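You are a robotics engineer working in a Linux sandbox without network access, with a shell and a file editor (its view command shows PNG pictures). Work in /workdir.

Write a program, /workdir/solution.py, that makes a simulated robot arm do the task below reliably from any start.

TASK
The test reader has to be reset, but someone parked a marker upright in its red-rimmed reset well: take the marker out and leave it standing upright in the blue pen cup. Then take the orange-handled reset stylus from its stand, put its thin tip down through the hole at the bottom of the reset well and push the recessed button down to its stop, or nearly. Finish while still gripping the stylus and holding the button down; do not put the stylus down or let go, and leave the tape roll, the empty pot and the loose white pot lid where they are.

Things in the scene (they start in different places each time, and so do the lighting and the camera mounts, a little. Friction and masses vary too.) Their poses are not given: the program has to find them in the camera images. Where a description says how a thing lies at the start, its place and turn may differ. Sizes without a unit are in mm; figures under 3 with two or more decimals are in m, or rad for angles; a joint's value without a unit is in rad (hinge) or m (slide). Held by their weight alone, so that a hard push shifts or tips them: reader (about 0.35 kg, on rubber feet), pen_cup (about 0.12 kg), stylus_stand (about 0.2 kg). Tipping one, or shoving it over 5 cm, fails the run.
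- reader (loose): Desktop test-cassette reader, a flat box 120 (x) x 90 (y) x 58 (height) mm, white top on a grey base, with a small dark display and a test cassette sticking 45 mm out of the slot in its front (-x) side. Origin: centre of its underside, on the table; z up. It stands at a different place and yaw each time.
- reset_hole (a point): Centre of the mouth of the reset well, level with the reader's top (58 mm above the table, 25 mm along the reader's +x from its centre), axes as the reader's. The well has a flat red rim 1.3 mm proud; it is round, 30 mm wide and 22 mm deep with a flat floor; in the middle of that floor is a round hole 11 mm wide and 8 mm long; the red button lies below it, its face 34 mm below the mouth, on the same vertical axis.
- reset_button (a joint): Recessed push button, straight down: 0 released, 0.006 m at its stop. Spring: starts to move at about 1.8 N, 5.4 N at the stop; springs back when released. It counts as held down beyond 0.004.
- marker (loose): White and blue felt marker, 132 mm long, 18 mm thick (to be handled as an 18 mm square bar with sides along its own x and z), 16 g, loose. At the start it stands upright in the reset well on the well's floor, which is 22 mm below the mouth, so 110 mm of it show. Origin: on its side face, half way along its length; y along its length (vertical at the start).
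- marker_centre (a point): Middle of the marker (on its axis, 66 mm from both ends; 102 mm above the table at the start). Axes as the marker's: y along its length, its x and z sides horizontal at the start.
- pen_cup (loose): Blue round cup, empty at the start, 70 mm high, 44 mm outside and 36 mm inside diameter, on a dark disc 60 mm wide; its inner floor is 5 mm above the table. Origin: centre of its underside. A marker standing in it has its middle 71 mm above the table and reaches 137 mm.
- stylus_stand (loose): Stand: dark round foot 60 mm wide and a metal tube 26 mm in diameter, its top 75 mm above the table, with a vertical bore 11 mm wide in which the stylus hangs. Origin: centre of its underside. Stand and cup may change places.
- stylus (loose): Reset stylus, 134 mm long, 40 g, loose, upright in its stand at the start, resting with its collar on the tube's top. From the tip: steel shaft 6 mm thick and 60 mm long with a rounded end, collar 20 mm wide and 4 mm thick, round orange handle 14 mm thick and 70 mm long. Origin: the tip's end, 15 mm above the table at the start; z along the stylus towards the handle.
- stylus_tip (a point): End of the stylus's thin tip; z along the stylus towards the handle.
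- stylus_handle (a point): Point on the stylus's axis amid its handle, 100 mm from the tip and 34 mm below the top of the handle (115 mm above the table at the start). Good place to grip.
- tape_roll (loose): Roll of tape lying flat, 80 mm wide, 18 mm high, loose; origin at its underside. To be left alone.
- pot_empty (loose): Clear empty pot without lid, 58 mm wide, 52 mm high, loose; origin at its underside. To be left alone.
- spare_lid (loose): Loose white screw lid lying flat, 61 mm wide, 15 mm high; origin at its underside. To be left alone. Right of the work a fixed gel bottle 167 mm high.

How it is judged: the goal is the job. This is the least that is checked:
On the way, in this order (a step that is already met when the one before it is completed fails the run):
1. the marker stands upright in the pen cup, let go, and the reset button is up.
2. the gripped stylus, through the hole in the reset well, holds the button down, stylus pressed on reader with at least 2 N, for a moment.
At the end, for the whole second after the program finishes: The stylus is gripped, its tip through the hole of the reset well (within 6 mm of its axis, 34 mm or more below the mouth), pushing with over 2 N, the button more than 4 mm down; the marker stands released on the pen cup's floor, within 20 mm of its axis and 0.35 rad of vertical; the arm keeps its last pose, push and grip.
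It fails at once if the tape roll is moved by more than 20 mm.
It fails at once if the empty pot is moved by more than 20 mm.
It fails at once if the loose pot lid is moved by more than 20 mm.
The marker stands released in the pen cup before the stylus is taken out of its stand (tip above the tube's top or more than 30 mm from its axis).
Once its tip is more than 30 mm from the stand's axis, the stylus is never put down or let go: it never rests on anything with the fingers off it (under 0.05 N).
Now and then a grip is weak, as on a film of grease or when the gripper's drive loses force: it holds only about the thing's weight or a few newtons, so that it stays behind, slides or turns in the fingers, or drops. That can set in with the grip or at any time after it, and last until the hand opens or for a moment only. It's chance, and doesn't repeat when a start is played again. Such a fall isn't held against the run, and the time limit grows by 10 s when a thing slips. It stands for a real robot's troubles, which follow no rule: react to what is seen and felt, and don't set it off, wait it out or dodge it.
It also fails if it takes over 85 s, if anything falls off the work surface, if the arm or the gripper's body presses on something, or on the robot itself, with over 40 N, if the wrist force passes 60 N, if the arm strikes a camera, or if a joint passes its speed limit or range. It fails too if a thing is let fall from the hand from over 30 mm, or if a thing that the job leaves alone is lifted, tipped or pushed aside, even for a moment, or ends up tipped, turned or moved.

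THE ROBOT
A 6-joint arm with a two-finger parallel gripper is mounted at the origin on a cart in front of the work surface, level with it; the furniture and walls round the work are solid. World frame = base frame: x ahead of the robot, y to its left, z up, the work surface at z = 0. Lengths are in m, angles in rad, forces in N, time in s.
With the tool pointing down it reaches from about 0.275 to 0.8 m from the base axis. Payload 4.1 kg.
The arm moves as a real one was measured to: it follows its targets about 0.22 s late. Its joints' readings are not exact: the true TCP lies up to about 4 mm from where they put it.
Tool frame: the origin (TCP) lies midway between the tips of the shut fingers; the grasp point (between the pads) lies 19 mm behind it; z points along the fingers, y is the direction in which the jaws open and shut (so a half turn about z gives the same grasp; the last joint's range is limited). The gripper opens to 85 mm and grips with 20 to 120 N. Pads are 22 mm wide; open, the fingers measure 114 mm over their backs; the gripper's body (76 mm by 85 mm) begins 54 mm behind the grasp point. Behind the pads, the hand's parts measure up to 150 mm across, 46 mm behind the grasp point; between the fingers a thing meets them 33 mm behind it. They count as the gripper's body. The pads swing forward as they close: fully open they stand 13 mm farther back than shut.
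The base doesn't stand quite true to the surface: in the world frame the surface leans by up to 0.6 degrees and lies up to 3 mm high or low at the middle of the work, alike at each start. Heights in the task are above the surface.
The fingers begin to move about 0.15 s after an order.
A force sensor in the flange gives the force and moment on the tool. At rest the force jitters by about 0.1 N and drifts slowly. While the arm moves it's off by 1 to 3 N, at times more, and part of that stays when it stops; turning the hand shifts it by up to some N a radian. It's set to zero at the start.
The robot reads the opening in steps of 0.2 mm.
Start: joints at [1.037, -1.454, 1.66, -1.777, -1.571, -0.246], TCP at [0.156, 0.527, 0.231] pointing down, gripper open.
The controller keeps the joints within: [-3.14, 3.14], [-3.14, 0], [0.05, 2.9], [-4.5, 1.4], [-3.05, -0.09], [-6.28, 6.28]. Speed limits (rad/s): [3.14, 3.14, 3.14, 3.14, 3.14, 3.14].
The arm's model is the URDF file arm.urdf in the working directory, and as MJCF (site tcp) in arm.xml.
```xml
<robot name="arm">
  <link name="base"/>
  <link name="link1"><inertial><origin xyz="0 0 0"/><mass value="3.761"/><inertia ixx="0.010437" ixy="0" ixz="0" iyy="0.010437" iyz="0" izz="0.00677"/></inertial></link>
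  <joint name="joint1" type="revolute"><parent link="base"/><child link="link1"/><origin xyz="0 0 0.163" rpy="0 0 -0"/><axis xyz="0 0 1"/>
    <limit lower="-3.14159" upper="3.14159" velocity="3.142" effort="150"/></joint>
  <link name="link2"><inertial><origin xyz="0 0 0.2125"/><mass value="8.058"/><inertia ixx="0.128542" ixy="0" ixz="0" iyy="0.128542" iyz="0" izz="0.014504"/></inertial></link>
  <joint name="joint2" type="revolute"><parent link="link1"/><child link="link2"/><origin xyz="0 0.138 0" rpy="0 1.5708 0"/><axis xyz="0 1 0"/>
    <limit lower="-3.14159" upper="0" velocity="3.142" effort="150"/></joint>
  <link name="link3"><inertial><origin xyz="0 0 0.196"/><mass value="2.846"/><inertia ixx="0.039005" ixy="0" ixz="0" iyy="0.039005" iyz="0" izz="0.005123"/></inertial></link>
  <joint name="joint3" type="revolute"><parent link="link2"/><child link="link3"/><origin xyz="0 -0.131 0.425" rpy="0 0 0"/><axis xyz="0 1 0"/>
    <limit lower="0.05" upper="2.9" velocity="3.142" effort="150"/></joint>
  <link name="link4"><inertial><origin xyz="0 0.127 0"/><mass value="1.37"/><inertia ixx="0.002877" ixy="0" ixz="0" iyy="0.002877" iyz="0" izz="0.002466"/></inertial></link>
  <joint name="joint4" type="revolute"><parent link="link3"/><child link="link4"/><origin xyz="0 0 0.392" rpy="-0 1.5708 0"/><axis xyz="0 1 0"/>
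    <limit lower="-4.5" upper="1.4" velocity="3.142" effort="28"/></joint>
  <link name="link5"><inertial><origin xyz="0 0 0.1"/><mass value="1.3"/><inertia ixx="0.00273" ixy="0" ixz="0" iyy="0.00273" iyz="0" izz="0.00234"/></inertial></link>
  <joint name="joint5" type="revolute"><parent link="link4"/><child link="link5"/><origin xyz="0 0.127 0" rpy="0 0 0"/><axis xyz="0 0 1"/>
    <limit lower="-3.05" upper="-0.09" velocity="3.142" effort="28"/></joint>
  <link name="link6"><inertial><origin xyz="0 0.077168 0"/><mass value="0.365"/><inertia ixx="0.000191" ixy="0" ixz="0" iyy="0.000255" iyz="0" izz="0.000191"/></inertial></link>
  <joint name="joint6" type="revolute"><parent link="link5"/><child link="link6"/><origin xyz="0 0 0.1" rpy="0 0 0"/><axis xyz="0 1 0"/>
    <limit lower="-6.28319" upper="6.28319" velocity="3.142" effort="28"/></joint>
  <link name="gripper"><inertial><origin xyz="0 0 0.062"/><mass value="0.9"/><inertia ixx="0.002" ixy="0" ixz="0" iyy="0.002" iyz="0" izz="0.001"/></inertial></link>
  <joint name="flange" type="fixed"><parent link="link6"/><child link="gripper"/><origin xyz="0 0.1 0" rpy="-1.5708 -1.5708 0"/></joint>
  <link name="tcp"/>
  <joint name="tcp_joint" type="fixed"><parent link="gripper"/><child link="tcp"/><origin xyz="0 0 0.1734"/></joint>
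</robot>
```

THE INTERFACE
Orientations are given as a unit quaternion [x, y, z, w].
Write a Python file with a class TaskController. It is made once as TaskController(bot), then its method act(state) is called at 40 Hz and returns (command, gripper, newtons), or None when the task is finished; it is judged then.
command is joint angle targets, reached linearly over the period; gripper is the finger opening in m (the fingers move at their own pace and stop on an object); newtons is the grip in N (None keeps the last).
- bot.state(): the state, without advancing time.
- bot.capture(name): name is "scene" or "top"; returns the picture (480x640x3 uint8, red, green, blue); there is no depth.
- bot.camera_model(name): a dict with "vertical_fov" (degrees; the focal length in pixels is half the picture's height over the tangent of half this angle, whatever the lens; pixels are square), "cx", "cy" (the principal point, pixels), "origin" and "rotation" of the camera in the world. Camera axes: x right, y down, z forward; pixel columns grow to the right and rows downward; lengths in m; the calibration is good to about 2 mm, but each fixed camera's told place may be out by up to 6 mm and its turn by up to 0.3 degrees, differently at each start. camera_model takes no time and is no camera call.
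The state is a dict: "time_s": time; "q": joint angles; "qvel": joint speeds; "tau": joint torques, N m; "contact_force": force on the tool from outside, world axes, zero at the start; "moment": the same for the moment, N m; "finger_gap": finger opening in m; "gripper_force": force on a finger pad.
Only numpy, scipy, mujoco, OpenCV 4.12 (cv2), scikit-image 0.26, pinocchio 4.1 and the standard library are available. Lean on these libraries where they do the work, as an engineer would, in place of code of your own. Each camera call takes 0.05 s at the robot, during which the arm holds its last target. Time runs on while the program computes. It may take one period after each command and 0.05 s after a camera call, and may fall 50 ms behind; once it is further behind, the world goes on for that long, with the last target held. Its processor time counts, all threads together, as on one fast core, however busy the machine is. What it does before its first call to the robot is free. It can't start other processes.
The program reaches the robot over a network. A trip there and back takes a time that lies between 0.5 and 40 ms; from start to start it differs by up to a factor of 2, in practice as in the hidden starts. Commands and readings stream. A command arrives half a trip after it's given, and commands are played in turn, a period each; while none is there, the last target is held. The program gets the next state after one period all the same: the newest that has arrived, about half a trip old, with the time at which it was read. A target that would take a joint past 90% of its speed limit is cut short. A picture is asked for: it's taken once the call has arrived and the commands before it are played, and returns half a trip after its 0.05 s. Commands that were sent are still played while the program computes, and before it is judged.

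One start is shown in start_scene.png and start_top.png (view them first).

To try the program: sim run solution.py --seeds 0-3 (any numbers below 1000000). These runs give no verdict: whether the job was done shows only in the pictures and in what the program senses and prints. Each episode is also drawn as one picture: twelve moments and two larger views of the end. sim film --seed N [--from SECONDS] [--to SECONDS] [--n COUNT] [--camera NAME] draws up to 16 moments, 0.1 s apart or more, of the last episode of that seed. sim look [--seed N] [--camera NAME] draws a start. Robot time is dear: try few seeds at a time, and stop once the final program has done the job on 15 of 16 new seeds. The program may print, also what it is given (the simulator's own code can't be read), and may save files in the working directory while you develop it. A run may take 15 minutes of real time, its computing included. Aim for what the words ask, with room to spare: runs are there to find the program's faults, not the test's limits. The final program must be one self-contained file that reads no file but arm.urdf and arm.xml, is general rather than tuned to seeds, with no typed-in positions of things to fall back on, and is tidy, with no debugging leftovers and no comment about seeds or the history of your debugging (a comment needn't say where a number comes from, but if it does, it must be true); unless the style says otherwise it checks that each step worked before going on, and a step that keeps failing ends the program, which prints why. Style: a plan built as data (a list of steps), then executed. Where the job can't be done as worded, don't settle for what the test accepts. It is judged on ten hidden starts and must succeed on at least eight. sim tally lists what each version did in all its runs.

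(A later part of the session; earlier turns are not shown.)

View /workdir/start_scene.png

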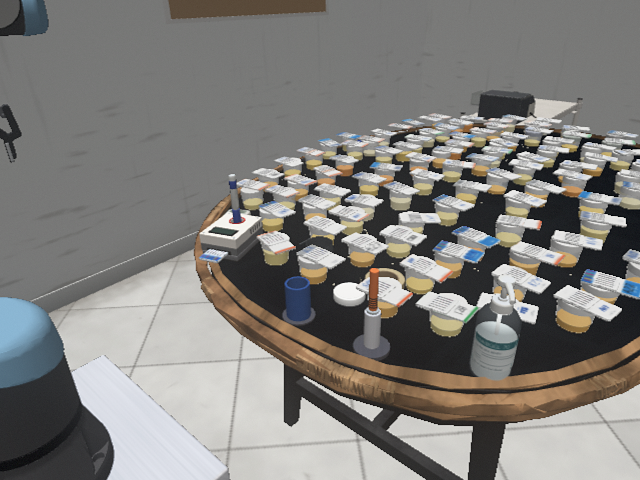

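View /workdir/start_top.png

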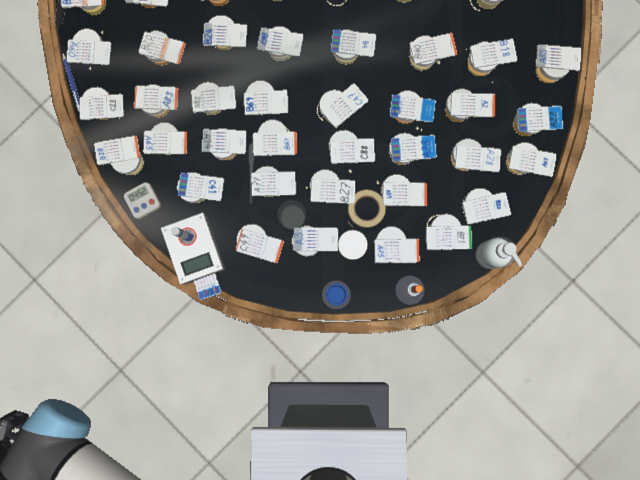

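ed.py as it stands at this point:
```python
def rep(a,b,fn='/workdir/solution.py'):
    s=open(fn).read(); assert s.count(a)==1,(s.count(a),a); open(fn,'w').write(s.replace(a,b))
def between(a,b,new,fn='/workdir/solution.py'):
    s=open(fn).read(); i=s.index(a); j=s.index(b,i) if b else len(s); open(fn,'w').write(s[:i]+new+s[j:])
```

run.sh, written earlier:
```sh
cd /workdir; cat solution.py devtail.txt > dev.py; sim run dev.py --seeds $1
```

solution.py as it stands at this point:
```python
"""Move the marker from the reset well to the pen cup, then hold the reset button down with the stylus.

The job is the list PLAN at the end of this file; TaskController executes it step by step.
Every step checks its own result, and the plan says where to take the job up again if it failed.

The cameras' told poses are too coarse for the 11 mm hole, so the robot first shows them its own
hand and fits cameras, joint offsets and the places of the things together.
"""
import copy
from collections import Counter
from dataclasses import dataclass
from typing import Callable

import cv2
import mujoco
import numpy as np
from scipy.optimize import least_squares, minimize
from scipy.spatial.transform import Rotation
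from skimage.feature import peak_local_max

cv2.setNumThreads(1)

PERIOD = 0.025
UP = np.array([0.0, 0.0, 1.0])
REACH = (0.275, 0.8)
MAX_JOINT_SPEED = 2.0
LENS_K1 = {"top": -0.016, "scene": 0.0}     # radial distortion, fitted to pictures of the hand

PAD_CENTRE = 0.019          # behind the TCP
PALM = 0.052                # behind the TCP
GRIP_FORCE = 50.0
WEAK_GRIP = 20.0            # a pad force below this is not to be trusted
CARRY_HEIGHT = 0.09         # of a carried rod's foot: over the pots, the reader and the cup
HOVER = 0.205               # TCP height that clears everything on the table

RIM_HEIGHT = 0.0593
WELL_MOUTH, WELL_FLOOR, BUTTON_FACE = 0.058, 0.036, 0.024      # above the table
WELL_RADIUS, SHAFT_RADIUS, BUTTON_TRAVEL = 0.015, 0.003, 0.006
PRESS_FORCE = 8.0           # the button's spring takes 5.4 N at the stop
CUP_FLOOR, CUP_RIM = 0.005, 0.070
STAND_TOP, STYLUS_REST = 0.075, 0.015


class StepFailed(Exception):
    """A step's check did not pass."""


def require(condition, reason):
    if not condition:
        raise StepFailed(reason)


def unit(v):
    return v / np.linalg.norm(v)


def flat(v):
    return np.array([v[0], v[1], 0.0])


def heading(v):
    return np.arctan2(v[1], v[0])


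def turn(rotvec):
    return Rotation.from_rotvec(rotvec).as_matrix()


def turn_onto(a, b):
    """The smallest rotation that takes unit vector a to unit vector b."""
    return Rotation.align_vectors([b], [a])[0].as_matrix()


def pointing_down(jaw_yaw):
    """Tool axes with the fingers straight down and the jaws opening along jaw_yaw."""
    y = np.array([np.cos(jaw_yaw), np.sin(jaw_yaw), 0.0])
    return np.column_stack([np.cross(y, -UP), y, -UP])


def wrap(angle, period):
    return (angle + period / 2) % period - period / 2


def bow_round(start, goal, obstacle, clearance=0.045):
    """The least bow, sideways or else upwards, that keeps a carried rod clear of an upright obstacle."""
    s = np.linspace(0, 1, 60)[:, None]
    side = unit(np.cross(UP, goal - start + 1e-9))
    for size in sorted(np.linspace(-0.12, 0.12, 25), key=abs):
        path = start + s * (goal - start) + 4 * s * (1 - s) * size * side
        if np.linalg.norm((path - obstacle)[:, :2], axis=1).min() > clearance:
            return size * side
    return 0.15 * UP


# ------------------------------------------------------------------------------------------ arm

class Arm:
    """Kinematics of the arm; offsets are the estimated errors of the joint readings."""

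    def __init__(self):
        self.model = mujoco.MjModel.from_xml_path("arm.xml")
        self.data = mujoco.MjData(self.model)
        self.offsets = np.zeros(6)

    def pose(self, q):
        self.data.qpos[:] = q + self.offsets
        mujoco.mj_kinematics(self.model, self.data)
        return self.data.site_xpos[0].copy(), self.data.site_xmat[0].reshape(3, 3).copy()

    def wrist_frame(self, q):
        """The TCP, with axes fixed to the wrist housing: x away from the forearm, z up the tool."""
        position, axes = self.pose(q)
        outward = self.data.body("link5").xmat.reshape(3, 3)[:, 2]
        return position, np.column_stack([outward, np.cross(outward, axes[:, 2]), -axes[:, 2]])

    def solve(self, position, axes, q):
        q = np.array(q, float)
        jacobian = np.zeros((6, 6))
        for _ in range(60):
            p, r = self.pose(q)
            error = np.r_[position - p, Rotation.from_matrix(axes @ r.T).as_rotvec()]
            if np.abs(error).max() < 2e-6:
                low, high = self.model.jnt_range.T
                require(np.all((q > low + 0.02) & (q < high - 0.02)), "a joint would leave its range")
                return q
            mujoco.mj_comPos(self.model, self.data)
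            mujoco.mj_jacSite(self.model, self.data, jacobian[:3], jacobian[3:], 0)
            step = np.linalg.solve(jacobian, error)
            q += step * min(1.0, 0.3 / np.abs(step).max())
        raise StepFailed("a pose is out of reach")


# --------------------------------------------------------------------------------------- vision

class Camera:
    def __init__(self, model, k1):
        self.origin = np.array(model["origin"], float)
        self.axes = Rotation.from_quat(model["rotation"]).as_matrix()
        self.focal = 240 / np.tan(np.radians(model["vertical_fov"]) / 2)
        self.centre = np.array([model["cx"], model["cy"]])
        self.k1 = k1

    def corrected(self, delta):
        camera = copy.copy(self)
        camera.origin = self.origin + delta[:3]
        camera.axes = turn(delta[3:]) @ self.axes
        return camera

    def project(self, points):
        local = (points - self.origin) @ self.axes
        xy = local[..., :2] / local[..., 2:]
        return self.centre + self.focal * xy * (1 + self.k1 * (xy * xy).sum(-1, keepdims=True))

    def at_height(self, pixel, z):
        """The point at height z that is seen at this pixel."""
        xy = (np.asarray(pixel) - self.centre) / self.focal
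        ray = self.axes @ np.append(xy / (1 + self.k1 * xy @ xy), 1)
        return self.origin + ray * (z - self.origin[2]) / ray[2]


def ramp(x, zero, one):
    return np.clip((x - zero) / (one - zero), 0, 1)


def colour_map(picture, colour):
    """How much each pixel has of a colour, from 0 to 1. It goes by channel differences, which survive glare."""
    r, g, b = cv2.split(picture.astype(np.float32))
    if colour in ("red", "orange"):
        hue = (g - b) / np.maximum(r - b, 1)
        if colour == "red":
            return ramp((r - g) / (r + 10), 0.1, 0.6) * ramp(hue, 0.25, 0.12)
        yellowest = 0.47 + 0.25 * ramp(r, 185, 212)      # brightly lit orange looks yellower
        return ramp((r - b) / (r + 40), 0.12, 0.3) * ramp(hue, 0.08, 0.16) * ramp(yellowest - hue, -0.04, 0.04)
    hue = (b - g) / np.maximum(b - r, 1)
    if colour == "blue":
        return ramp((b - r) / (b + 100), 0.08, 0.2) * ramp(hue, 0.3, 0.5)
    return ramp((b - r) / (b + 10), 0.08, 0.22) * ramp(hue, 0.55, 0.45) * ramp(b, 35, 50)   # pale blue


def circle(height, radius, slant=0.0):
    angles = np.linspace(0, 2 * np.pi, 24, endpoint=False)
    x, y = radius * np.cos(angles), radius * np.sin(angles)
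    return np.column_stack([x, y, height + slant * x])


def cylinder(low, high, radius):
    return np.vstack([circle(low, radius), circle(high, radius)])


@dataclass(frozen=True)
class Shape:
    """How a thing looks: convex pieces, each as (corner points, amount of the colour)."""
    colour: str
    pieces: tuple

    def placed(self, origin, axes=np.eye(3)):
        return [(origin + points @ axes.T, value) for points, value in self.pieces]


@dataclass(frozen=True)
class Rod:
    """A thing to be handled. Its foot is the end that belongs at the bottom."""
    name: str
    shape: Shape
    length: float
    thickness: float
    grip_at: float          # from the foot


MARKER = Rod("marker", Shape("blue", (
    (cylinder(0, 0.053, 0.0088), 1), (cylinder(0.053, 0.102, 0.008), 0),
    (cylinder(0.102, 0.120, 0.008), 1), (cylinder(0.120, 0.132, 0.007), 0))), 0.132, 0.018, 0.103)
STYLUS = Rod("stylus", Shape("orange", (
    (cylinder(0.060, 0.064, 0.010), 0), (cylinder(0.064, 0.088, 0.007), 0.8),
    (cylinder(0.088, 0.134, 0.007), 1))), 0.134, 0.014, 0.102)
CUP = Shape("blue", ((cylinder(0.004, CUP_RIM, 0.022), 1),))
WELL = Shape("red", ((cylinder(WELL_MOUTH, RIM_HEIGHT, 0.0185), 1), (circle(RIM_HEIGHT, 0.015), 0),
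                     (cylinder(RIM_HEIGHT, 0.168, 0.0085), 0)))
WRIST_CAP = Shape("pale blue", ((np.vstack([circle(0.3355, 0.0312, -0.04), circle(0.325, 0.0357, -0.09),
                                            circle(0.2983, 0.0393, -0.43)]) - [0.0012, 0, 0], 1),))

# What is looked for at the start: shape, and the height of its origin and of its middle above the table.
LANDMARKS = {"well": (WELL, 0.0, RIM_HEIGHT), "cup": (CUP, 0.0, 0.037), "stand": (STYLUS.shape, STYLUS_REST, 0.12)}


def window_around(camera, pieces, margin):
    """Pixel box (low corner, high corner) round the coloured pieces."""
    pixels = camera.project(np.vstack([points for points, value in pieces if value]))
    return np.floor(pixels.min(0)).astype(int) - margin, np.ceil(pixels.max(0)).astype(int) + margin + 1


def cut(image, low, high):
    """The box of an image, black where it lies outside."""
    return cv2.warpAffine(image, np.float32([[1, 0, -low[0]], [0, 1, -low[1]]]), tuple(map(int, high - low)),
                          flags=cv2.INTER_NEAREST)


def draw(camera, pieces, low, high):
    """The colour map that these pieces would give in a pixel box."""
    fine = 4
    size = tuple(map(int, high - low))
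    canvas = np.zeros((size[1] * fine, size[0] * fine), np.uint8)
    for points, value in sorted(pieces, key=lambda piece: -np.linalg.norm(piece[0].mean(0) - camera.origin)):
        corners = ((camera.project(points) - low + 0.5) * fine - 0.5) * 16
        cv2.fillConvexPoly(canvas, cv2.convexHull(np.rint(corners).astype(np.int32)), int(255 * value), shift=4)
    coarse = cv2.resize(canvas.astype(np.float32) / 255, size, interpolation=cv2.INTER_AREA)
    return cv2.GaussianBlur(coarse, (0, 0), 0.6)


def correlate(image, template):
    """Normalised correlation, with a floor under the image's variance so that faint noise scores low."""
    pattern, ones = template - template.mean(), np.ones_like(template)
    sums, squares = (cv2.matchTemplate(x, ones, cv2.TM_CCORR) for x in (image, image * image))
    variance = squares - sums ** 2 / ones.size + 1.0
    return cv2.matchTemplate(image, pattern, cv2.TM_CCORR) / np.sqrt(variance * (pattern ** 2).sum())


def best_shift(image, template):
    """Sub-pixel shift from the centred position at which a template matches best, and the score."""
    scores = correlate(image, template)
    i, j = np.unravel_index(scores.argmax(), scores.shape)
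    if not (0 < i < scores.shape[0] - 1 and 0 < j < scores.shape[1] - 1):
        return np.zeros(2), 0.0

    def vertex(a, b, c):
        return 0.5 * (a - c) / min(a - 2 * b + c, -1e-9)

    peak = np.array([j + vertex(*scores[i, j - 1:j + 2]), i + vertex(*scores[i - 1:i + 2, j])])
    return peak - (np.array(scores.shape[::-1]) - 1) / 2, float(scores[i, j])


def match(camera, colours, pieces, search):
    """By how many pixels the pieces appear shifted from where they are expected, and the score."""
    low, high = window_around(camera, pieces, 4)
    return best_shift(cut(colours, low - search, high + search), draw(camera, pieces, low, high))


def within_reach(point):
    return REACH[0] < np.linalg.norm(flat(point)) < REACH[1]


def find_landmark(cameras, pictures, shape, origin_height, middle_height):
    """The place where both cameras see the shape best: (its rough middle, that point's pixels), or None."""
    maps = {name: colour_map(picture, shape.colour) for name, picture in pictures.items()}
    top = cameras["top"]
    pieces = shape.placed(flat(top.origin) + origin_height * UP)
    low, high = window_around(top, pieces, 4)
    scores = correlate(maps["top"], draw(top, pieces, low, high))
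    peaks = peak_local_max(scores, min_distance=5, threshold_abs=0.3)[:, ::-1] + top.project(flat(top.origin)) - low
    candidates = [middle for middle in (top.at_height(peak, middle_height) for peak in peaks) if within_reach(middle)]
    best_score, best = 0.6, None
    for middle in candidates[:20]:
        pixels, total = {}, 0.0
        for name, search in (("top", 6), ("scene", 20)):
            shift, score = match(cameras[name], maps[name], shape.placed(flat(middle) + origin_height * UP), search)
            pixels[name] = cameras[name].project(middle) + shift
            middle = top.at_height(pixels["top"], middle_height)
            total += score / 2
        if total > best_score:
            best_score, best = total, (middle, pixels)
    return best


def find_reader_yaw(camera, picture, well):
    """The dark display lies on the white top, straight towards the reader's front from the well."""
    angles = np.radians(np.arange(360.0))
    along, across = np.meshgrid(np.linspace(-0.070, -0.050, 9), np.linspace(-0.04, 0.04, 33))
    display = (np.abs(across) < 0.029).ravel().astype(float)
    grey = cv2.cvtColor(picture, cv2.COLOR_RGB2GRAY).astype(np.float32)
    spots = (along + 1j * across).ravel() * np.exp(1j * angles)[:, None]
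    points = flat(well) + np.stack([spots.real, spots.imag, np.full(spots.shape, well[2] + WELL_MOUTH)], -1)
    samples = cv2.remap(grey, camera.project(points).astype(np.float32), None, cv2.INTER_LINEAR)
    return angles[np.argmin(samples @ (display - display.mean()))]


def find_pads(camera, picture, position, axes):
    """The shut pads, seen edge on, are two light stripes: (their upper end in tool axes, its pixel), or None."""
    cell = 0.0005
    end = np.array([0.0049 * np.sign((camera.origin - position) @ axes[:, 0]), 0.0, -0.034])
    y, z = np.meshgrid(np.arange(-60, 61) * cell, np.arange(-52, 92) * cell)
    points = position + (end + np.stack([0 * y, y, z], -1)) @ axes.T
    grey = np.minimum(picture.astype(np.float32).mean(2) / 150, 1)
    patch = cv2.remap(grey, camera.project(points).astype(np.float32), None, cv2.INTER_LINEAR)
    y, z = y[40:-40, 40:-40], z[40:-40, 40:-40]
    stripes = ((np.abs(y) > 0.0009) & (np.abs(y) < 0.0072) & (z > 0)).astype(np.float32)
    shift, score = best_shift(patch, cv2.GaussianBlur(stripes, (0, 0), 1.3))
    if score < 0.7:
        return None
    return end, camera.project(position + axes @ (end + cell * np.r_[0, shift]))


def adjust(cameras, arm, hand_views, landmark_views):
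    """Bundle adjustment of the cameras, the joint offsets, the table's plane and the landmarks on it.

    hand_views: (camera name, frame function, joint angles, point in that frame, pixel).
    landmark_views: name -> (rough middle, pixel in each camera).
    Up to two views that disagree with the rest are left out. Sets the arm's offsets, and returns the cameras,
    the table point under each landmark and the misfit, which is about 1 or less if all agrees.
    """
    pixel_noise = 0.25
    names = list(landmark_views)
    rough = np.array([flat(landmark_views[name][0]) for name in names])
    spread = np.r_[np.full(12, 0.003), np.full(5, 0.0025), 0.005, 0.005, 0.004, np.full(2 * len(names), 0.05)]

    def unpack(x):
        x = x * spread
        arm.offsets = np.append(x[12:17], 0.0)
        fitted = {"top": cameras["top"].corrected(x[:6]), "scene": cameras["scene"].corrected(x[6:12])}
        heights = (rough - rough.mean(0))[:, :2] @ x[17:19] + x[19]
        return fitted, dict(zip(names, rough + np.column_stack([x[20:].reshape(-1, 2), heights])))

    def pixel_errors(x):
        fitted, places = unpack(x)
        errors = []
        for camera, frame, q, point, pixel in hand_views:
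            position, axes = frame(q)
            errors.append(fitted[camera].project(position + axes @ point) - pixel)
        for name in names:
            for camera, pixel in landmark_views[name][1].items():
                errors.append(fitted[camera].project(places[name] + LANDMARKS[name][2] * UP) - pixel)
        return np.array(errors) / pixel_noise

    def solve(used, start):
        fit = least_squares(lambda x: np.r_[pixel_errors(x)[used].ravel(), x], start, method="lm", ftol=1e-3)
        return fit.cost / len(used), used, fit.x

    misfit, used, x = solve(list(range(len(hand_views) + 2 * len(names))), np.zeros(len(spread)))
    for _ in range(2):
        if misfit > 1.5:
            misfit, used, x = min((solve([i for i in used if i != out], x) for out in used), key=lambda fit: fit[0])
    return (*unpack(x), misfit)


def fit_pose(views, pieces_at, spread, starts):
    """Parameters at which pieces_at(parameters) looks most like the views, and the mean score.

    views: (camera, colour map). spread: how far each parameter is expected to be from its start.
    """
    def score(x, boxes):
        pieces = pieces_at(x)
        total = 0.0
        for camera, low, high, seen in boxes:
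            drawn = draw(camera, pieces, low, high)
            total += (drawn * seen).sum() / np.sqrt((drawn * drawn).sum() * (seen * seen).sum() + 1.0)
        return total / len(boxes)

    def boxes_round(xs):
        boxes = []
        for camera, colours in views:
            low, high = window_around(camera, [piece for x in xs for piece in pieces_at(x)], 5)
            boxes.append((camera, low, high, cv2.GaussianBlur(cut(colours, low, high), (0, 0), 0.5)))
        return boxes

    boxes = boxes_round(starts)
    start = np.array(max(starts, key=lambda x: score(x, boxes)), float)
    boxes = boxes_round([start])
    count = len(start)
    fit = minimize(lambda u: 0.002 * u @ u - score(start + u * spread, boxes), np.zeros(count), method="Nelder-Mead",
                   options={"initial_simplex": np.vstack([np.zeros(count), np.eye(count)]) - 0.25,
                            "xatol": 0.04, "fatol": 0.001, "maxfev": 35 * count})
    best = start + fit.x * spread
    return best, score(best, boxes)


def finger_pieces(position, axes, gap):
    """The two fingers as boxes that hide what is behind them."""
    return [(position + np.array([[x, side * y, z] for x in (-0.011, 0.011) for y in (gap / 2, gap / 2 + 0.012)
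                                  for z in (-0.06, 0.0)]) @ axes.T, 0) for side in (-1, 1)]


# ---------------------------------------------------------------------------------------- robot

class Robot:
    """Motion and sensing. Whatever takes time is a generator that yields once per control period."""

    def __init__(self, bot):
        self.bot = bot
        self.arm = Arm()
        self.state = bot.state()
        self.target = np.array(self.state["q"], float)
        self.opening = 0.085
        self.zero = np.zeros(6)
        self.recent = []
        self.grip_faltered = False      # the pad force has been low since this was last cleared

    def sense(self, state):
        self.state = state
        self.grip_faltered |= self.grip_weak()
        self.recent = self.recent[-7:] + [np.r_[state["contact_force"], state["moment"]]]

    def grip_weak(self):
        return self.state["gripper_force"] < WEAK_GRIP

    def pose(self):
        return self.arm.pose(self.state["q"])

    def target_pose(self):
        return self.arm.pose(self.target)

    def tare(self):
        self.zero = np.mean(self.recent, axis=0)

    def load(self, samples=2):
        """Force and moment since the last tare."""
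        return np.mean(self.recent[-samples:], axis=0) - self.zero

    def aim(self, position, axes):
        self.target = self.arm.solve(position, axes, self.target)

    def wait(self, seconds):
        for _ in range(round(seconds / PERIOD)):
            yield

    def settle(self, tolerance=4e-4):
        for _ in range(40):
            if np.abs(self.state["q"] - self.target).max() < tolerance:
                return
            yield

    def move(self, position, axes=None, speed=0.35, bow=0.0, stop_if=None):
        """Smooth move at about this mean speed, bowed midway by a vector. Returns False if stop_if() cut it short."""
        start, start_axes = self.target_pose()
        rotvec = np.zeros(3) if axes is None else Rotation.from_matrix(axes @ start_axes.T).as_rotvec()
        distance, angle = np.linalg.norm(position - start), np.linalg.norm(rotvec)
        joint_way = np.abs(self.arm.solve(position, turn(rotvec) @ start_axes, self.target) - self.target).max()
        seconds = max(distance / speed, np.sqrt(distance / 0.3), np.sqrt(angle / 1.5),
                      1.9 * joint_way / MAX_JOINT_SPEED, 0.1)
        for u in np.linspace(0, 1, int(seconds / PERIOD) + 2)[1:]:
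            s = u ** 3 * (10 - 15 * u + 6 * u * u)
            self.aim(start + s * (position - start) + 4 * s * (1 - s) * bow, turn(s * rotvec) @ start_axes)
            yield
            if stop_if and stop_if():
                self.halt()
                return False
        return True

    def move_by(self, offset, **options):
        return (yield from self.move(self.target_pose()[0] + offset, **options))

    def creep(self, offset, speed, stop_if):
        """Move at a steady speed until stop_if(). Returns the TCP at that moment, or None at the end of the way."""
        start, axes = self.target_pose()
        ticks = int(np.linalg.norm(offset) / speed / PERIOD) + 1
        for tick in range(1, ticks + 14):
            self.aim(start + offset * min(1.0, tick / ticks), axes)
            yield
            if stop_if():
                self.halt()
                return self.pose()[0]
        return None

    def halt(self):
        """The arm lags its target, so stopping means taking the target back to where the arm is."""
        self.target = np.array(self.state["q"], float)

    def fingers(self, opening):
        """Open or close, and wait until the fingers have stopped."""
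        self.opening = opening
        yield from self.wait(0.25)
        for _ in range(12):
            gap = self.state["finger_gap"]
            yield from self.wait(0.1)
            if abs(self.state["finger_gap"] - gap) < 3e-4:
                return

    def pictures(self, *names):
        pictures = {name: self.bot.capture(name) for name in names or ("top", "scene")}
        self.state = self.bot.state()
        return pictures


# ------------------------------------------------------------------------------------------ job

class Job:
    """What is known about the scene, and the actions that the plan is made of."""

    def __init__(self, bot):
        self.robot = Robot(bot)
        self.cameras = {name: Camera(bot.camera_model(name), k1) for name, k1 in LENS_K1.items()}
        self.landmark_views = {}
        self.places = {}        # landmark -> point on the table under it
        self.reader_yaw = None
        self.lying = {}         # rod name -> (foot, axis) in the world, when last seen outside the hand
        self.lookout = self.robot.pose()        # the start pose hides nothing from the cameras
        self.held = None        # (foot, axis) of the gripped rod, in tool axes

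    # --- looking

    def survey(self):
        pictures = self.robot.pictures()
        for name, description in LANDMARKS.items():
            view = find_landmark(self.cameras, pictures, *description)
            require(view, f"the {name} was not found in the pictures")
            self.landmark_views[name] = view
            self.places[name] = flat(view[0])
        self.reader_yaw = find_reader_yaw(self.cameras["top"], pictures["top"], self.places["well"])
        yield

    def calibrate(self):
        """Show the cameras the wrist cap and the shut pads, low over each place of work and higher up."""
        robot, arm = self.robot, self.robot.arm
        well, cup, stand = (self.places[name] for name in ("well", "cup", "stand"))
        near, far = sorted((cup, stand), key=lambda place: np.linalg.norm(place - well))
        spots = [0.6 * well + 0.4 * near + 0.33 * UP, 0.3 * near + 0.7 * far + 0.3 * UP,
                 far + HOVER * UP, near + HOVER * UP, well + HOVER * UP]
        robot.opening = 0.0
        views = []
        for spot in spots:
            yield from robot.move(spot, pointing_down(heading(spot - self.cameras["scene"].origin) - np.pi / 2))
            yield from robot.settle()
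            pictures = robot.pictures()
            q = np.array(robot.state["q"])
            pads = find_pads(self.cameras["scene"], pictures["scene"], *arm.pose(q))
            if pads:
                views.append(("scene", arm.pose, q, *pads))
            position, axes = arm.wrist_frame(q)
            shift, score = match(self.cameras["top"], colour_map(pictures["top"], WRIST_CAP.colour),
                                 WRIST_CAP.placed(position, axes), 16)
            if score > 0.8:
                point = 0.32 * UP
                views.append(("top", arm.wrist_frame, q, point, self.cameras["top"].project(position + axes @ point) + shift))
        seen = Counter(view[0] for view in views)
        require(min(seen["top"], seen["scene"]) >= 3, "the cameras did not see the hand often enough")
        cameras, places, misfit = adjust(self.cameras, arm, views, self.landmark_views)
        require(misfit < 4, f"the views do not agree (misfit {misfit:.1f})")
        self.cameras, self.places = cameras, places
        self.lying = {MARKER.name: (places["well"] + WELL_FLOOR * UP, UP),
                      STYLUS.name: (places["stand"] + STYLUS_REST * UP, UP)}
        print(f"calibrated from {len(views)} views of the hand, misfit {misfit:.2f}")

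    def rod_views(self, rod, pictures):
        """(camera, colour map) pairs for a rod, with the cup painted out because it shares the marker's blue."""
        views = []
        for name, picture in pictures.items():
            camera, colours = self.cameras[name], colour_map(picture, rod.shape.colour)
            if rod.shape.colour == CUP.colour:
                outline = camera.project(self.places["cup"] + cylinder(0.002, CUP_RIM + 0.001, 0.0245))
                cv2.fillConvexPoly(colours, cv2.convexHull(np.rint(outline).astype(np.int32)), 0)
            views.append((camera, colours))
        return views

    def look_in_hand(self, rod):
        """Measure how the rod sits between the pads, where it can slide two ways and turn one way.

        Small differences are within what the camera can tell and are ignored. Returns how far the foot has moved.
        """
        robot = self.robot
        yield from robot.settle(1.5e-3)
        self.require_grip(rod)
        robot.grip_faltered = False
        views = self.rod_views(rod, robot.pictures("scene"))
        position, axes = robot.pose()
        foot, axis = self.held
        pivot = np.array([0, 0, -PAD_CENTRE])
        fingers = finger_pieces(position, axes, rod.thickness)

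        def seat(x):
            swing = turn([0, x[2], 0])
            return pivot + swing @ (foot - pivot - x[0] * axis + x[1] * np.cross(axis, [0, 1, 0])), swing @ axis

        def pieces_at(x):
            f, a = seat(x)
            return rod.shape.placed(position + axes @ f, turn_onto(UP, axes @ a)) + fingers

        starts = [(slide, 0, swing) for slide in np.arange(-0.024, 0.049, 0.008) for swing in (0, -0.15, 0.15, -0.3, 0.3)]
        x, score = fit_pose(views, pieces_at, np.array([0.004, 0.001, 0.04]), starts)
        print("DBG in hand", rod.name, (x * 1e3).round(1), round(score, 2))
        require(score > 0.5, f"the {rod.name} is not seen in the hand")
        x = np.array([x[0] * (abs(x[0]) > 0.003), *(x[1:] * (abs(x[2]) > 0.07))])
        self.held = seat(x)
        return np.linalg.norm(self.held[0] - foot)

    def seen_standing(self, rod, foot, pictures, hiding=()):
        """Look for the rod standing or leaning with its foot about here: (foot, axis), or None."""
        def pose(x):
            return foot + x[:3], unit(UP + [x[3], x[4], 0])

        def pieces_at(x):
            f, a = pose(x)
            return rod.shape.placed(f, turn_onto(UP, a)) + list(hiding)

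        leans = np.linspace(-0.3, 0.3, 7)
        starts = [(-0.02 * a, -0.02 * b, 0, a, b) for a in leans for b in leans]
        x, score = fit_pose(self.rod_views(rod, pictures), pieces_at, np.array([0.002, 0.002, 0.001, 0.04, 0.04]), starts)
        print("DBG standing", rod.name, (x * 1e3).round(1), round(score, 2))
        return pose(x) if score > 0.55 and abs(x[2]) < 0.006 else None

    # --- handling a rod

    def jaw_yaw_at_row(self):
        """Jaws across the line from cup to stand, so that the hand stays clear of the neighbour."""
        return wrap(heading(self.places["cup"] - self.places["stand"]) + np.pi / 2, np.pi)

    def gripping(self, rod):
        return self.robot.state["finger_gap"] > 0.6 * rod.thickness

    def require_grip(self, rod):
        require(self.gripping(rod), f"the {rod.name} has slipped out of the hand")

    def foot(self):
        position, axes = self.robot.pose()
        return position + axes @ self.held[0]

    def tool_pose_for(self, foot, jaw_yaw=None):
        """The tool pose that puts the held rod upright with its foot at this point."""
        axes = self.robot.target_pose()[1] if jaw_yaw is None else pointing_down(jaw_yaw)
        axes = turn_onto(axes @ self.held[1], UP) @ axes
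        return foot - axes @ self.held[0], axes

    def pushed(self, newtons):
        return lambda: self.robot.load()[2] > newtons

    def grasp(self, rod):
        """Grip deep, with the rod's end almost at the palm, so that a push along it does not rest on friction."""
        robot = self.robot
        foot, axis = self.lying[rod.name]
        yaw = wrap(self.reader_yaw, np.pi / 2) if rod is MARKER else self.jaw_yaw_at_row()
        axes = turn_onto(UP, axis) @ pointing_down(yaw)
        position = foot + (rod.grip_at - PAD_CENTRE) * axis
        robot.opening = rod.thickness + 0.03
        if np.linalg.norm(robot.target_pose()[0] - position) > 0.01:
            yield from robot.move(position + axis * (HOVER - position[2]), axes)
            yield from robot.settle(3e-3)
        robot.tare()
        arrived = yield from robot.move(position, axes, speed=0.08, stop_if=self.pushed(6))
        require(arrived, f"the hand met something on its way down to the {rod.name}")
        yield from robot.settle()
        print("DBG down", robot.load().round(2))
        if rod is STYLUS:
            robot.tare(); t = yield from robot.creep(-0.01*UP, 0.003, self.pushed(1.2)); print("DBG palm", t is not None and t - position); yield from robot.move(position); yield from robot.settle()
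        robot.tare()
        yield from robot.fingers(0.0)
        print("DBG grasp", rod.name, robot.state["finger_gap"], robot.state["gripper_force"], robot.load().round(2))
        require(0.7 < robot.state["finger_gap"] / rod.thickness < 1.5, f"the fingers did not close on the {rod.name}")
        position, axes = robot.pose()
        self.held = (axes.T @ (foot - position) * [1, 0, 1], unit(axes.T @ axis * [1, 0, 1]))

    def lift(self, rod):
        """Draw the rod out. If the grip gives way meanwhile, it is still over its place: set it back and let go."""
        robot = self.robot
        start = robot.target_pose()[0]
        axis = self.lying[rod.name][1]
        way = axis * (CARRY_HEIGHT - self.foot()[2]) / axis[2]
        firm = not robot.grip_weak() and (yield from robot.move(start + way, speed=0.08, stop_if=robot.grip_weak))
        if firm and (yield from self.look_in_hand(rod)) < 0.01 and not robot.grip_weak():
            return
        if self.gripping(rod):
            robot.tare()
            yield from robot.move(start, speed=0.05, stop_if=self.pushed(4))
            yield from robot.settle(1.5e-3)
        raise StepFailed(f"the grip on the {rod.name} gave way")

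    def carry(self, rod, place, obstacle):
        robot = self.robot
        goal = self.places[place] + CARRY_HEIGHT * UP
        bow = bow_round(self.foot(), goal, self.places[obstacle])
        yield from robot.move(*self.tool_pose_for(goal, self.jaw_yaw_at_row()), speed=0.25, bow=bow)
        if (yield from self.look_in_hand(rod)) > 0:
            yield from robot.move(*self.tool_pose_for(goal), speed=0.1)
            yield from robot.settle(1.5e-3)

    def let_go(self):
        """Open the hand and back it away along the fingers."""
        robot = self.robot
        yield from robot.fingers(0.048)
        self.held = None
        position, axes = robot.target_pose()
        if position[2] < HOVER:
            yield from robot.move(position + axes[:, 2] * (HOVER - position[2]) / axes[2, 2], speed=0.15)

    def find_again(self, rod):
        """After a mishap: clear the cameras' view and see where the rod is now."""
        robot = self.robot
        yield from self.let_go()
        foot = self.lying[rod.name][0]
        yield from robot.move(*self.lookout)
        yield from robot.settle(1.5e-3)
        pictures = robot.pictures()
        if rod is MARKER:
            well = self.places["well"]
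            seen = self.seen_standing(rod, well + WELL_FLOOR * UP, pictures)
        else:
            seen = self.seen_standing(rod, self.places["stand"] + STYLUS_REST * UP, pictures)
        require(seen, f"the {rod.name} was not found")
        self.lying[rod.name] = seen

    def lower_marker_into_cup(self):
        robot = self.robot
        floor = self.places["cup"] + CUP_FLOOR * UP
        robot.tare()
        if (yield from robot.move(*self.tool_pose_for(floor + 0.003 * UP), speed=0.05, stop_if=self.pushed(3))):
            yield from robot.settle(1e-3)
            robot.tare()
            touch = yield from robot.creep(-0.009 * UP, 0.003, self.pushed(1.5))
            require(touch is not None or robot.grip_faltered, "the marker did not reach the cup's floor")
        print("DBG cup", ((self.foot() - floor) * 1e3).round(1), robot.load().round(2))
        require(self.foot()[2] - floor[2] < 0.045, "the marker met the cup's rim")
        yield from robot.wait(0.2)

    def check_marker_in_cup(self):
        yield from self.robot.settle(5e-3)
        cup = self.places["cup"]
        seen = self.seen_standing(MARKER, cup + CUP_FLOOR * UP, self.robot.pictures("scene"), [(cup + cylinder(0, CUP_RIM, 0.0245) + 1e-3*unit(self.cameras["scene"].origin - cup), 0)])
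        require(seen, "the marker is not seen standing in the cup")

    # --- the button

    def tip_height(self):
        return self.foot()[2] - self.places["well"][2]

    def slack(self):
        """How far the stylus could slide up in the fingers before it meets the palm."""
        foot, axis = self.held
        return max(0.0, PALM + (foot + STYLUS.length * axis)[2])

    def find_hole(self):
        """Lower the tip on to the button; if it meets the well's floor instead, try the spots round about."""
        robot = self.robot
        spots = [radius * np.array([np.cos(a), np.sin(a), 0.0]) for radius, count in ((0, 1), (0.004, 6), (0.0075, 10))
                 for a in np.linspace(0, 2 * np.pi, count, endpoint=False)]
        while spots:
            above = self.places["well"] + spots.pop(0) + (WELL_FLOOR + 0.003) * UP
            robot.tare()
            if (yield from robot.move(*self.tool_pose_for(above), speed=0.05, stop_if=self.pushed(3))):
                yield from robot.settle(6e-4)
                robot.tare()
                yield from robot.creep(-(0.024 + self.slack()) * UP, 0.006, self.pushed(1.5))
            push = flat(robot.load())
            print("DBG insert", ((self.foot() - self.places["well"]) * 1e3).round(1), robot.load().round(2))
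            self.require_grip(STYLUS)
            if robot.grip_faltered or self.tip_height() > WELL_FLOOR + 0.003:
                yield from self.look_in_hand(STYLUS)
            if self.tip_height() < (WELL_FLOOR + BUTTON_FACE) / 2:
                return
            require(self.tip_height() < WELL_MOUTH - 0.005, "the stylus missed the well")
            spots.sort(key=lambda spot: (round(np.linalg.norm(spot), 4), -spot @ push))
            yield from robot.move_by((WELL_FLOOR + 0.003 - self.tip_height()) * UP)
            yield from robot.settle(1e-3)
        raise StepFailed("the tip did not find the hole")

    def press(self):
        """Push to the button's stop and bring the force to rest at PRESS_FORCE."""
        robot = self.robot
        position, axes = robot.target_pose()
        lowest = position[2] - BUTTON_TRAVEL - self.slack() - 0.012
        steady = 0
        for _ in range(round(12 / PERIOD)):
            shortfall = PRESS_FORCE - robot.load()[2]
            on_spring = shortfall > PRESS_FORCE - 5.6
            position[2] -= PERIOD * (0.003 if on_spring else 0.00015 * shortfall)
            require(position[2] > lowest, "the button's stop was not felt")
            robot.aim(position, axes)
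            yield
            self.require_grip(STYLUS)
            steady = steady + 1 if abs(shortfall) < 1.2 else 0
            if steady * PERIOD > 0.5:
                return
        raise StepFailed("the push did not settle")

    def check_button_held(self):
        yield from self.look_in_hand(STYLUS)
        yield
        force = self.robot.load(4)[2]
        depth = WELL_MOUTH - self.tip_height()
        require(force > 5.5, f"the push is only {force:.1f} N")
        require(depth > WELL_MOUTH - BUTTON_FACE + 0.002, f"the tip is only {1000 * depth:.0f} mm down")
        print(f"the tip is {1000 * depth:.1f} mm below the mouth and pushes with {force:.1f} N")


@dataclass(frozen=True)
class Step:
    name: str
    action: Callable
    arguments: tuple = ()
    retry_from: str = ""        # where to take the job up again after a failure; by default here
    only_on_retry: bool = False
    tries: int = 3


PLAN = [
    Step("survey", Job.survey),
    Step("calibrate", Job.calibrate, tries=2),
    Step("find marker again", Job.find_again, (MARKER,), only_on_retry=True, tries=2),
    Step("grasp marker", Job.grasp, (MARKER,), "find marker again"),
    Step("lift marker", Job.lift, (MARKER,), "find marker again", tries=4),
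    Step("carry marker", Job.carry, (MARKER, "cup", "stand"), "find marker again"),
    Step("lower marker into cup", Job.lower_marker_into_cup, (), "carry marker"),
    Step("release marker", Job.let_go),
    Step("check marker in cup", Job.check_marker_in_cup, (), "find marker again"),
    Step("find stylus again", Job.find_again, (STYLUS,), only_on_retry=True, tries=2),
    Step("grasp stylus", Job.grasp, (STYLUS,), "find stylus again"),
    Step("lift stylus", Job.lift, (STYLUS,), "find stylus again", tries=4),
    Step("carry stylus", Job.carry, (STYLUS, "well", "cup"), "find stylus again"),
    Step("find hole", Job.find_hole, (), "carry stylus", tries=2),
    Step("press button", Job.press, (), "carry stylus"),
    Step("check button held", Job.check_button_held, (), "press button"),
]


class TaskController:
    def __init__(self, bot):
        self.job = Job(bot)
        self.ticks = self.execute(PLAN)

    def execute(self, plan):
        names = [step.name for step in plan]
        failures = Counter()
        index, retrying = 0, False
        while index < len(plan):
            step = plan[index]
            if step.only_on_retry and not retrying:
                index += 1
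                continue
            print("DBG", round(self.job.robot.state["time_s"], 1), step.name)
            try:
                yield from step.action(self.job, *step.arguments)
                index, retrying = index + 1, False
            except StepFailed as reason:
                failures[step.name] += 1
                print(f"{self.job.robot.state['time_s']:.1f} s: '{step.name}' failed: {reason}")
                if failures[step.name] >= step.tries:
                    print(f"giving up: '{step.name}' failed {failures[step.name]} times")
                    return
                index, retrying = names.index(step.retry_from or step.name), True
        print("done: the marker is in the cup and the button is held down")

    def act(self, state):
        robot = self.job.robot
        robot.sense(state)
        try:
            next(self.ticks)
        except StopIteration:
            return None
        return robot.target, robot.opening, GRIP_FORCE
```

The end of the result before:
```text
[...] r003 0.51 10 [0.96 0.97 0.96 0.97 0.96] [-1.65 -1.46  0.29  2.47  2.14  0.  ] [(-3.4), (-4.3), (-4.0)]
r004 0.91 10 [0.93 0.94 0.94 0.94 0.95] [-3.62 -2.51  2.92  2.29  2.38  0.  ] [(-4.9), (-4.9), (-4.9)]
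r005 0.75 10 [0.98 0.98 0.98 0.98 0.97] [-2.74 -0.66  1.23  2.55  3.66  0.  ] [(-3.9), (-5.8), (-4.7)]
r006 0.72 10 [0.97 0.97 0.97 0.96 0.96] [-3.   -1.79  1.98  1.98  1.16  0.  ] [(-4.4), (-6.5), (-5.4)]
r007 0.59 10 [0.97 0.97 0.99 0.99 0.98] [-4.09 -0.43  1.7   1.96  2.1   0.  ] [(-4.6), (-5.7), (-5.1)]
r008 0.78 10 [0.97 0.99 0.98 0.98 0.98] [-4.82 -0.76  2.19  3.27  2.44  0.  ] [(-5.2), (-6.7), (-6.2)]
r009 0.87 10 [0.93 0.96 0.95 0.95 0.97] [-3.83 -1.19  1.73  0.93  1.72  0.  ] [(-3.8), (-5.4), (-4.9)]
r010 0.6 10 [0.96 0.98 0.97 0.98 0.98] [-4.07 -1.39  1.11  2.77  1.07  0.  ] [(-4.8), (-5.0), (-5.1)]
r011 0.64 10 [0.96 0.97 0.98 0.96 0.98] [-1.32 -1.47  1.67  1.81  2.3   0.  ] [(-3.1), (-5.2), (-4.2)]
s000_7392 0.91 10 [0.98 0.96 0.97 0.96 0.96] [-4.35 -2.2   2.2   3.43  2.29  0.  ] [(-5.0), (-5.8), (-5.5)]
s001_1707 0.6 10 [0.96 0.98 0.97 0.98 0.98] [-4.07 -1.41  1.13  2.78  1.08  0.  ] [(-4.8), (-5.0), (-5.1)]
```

```bash
cd /workdir; python3 - <<'E'
from ed import *
rep("PALM = 0.052                # behind the TCP","PALM = 0.069                # behind the TCP, where a thin rod meets it")
rep('''        print("DBG down", robot.load().round(2))
        if rod is STYLUS:
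            robot.tare(); t = yield from robot.creep(-0.01*UP, 0.003, self.pushed(1.2)); print("DBG palm", t is not None and t - position); yield from robot.move(position); yield from robot.settle()
''','')
rep('''        """Grip deep, with the rod's end almost at the palm, so that a push along it does not rest on friction."""
''','')
rep('''        if np.linalg.norm(robot.target_pose()[0] - position) > 0.01:
            yield from robot.move(position + axis * (HOVER - position[2]), axes)
            yield from robot.settle(3e-3)
''','''        yield from robot.move(position + axis * (HOVER - position[2]), axes)
        yield from robot.settle(3e-3)
''')
between('    def seen_standing','    # --- handling','''    def seen_standing(self, rod, holder, pictures):
        """Look for the rod standing or leaning in a holder: (foot, axis), or None."""
        foot_height, rim_height = rod.holders[holder]
        foot, rim = self.places[holder] + foot_height * UP, self.places[holder][2] + rim_height

        def pose(x):
            return foot + x[:3], unit(UP + [x[3], x[4], 0])

        def pieces_at(x):
            f, a = pose(x)
            return [(np.maximum(points, [-np.inf, -np.inf, rim]), value)
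                    for points, value in rod.shape.placed(f, turn_onto(UP, a)) if points[:, 2].max() > rim]

        leans = np.linspace(-0.3, 0.3, 7)
        pivot = (rim_height - foot_height) / 2
        starts = [(-pivot * a, -pivot * b, 0, a, b) for a in leans for b in leans]
        x, score = fit_pose(self.rod_views(rod, pictures), pieces_at, np.array([0.002, 0.002, 0.001, 0.04, 0.04]), starts)
        print("DBG standing", rod.name, holder, (x * 1e3).round(1), round(score, 2))
        if score < 0.55 or abs(x[2]) > 0.006:
            return None
        if np.hypot(x[3], x[4]) < 0.08:         # a rod stands either square on its end or clearly leaning
            return foot + flat(x) + rod.grip_at * flat(x[3:]), UP
        return pose(x)

''')
between('        foot = self.lying[rod.name][0]\n','        require(seen, f"the {rod.name} was not found")','''        yield from robot.move(*self.lookout)
        yield from robot.settle(1.5e-3)
        pictures = robot.pictures()
        seen = next(filter(None, (self.seen_standing(rod, holder, pictures) for holder in rod.holders)), None)
''')
between('        cup = self.places["cup"]\n        seen','        require(seen, "the marker is not','''        seen = self.seen_standing(MARKER, "cup", self.robot.pictures("scene"))
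''')
rep('''    grip_at: float          # from the foot
''','''    grip_at: float          # from the foot
    holders: dict           # landmark it can stand in -> heights of its foot and of the holder's rim
''')
rep("0.132, 0.018, 0.103)",'0.132, 0.018, 0.103,\n    {"well": (WELL_FLOOR, WELL_MOUTH), "cup": (CUP_FLOOR, CUP_RIM)})')
rep("0.134, 0.014, 0.102)",'0.134, 0.014, 0.102,\n    {"stand": (STYLUS_REST, STAND_TOP), "well": (BUTTON_FACE, WELL_MOUTH)})')
rep('''            on_spring = shortfall > PRESS_FORCE - 5.6
            position[2] -= PERIOD * (0.003 if on_spring else 0.00015 * shortfall)''','''            yielding = shortfall > (1.0 if robot.grip_weak() else PRESS_FORCE - 5.6)    # the spring, or a weak grip
            position[2] -= PERIOD * (0.003 if yielding else 0.00015 * shortfall)''')
rep('''            s.b.capture('top'); s.b.capture('scene')
''','''            s.b.capture('top'); s.b.capture('scene')
            gf=np.array([l[0]['gripper_force'] for l in s.log]); T=np.array([l[0]['time_s'] for l in s.log]); op=np.array([l[2] for l in s.log]); gap=np.array([l[0]['finger_gap'] for l in s.log]); t0=0
            for i in range(1,len(gf)):
                if gf[i]>20>=gf[i-1]:
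                    if op[i]==0 and op[max(i-25,0)]>0: t0=T[i]
                    else: print('WEAK ends %.2f'%T[i])
                if gf[i]<20<=gf[i-1] and op[i]==0: print('WEAK at %.2f, %.2f after grip'%(T[i],T[i]-t0),gf[i:i+40:5].round(1),(gap[i:i+40:5]*1e3).round(0))
''','devtail.txt')
E
cat > sh.sh <<'E'
sh /workdir/run.sh $1 > /workdir/last.txt; cat /workdir/last.txt >> /workdir/all.txt; grep -v 'DBG [0-9.]* \|drawn\|DBG places\|printed:\|DBG grasp\|peaks\|calibrated\|DBG cup' /workdir/last.txt | cut -c1-170
E
sh sh.sh 12-23
```

```text
seed 12: ran (36.95 s, 0.12 s of it while the program computed)
    DBG in hand marker [-1.8 -0.6  3.2] 0.94
    DBG in hand marker [-3.3 -1.1  7.3] 0.95
    DBG standing marker cup [-0.1  0.2 -0.1 13.6 -5.3] 0.94
    DBG in hand stylus [-1.  -1.4 24.6] 0.94
    DBG in hand stylus [-0.9 -0.9 26.1] 0.91
    DBG insert [ 0. -0. 24.] [-0.3  -0.38  1.7  -0.05  0.11  0.  ]
    DBG in hand stylus [-0.6 -1.2 17.5] 0.95
    the tip is 40.2 mm below the mouth and pushes with 8.7 N
    done: the marker is in the cup and the button is held down
    LOG data/s003_7392.pkl
seed 13: ran (35.73 s, 0.12 s of it while the program computed)
    DBG in hand marker [-1.2 -1.2 38. ] 0.95
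    DBG in hand marker [-1.4 -1.2  3.6] 0.97
    DBG standing marker cup [-0.3  0.1  0.2  8.8 -8.7] 0.99
    DBG in hand stylus [ 0.  -1.  29.2] 0.94
    DBG in hand stylus [-0.  -1.2 19. ] 0.94
    DBG insert [ 0.   0.  24.7] [-0.42 -0.22  1.53 -0.02  0.13 -0.01]
    DBG in hand stylus [-0.1 -1.  18.2] 0.94
    the tip is 39.5 mm below the mouth and pushes with 8.7 N
    done: the marker is in the cup and the button is held down
    LOG data/s002_1707.pkl
seed 14: ran (44.99 s, 0.23 s of it while the program computed)
    12.8 s: 'lift marker' failed: the grip on the marker gave way
    DBG standing marker well [-1.1 -1.2  0.5  4.9  7.6] 0.93
    DBG in hand marker [-0.6 -0.4  0.2] 0.96
    DBG in hand marker [-2.  -0.7  1.8] 0.95
    DBG standing marker cup [-0.1 -0.   0.  -9.1 -8.7] 0.98
    DBG in hand stylus [0.1 0.  9.7] 0.96
    DBG in hand stylus [ 0.3 -0.1  7.4] 0.95
    DBG insert [ 0.   0.  23.9] [ 0.3  -0.72  1.71 -0.02  0.07  0.01]
    DBG in hand stylus [ 0.2 -0.2 13.3] 0.95
    the tip is 40.3 mm below the mouth and pushes with 8.5 N
    done: the marker is in the cup and the button is held down
    LOG data/s005_1233.pkl
    WEAK at 12.63, 0.28 after grip [11.7  1.2  1.1  0.   0.   0.   0.   0. ] [17. 18. 18. 28. 47. 48. 48. 48.]
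seed 15: ran (35.83 s, 0.16 s of it while the program computed)
    DBG in hand marker [-0.5 -0.2 33.9] 0.95
    DBG in hand marker [-1.3 -1.1  1.8] 0.95
    DBG standing marker cup [ 0.3 -0.4 -0.3 -2.3 -3.8] 0.95
    DBG in hand stylus [-0.6 -1.8  6.7] 0.95
    DBG in hand stylus [-0.5 -1.9 17.7] 0.95
    DBG insert [ 0.   0.  23.3] [-0.37 -0.43  1.85 -0.01  0.13  0.01]
    DBG in hand stylus [-0.9 -1.3 15.5] 0.94
    the tip is 40.9 mm below the mouth and pushes with 8.7 N
    done: the marker is in the cup and the button is held down
    LOG data/s003_1317.pkl
seed 16: ran (36.06 s, 0.21 s of it while the program computed)
    DBG in hand marker [-0.6 -0.7 41.9] 0.94
    DBG in hand marker [-1.6 -1.  21.2] 0.94
    DBG standing marker cup [-0.3 -0.7  0.3 12.8  5.9] 0.99
    DBG in hand stylus [-1.  -0.9 26.5] 0.96
    DBG in hand stylus [-0.8 -1.5 26.7] 0.92
    DBG insert [ 0.   0.  23.4] [-0.8  -0.3   1.89 -0.02  0.14 -0.01]
    DBG in hand stylus [-1.2 -1.   5.3] 0.96
    the tip is 40.8 mm below the mouth and pushes with 8.7 N
    done: the marker is in the cup and the button is held down
    LOG data/s006_8117.pkl
seed 17: ran (36.39 s, 0.12 s of it while the program computed)
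    DBG in hand marker [-1.1 -0.9 37. ] 0.95
    DBG in hand marker [-2.5 -1.2  3.9] 0.96
    DBG standing marker cup [  0.6  -0.    0.2 -10.3 -12. ] 0.98
    DBG in hand stylus [-1.2 -1.2 19.9] 0.95
    DBG in hand stylus [-0.7 -1.1 23.4] 0.89
    DBG insert [ 0.   0.  23.8] [-0.51 -0.19  1.68 -0.01  0.12 -0.01]
    DBG in hand stylus [-0.9 -1.2  5. ] 0.92
    the tip is 40.3 mm below the mouth and pushes with 8.6 N
    done: the marker is in the cup and the button is held down
    LOG data/s007_0271.pkl
seed 18: ran (36.47 s, 0.15 s of it while the program computed)
    DBG in hand marker [-0.1 -0.  53.5] 0.94
    DBG in hand marker [-1.4 -0.7  5.1] 0.94
    DBG standing marker cup [-0.1 -0.1  0.1  9.5 -2. ] 0.97
    DBG in hand stylus [-0.8 -0.8  8.1] 0.78
    DBG in hand stylus [-0.1 -0.5 25. ] 0.9
    DBG insert [ 0.   0.  24.1] [-0.59 -0.51  2.   -0.03  0.12  0.02]
    DBG in hand stylus [-0.  -0.1 27.1] 0.94
    the tip is 40.1 mm below the mouth and pushes with 8.6 N
    done: the marker is in the cup and the button is held down
    LOG data/s008_0686.pkl
seed 19: ran (36.34 s, 0.27 s of it while the program computed)
    DBG in hand marker [-0.5 -0.4 10.8] 0.95
    DBG in hand marker [-1.9 -1.9  0.7] 0.96
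    DBG standing marker cup [ 0.4 -0.2  0.4 -2.9 -9.5] 0.97
    DBG in hand stylus [-0.6 -1.5 20.2] 0.96
    DBG in hand stylus [-1.  -1.2 22.8] 0.94
    DBG insert [ 0.   0.  23.4] [-0.17  0.16  1.76 -0.06  0.13 -0.  ]
    DBG in hand stylus [-1.  -1.2  1.6] 0.95
    the tip is 40.7 mm below the mouth and pushes with 8.7 N
    done: the marker is in the cup and the button is held down
    LOG data/s009_6048.pkl
seed 20: ran (36.78 s, 0.16 s of it while the program computed)
    DBG in hand marker [-1.4 -1.3 19.2] 0.94
    DBG in hand marker [-1.5 -1.1 16.2] 0.96
    DBG standing marker cup [-0.1 -0.2  0.3 -2.1 -4.4] 0.99
    DBG in hand stylus [-0.5 -0.2 12.2] 0.8
    DBG in hand stylus [ 0.3 -0.7 12.7] 0.95
    DBG insert [ 0.   0.  24.6] [-0.64 -0.58  1.59 -0.02  0.12 -0.01]
    DBG in hand stylus [ 0.1 -0.3  3.3] 0.95
    the tip is 39.6 mm below the mouth and pushes with 8.6 N
    done: the marker is in the cup and the button is held down
    LOG data/s010_5943.pkl
seed 21: ran (36.9 s, 0.15 s of it while the program computed)
    DBG in hand marker [-0.5 -0.1 37.5] 0.96
    DBG in hand marker [-2.  -1.  13.4] 0.94
    DBG standing marker cup [ 0.1 -0.3  0.2  1.6 -2.5] 0.98
    DBG in hand stylus [-0.3 -0.6 18.7] 0.93
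    DBG in hand stylus [-0.8 -1.2 17.5] 0.91
    DBG insert [ 0.   0.  23.5] [-0.71 -0.03  1.68 -0.02  0.14 -0.02]
    DBG in hand stylus [-0.9 -1.2  1.9] 0.95
    the tip is 40.6 mm below the mouth and pushes with 8.5 N
    done: the marker is in the cup and the button is held down
    LOG data/s010_2308.pkl
seed 22: ran (36.93 s, 0.17 s of it while the program computed)
    DBG in hand marker [-1.6 -1.5 15.9] 0.94
    DBG in hand marker [-2.2 -0.9 -2.2] 0.97
    DBG standing marker cup [  0.2  -0.2   0.2   0.2 -10.4] 0.99
    DBG in hand stylus [-0.6  0.2 -2.3] 0.83
    DBG in hand stylus [ 0.6 -0.4 22.3] 0.92
    DBG insert [ 0.   0.  25.3] [-0.66  0.17  1.83 -0.02  0.13  0.01]
    DBG in hand stylus [-0.  -0.2 25.5] 0.94
    the tip is 38.9 mm below the mouth and pushes with 8.7 N
    done: the marker is in the cup and the button is held down
    LOG data/s012_8033.pkl
seed 23: ran (37.11 s, 0.16 s of it while the program computed)
    DBG in hand marker [-0.  -0.2 43.2] 0.94
    DBG in hand marker [-1.8 -0.5  3.2] 0.94
    DBG standing marker cup [ 0.2 -0.  -0.1  0.1 -4. ] 0.97
    DBG in hand stylus [-0.2  0.   7.2] 0.96
    DBG in hand stylus [ 0.1 -0.3 14.5] 0.93
    DBG insert [ 0.   0.  23.8] [-0.54 -0.5   1.53 -0.02  0.09  0.01]
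    DBG in hand stylus [-0.   0.  16.5] 0.93
    the tip is 40.4 mm below the mouth and pushes with 8.5 N
    done: the marker is in the cup and the button is held down
    LOG data/s013_6373.pkl
12 run
```

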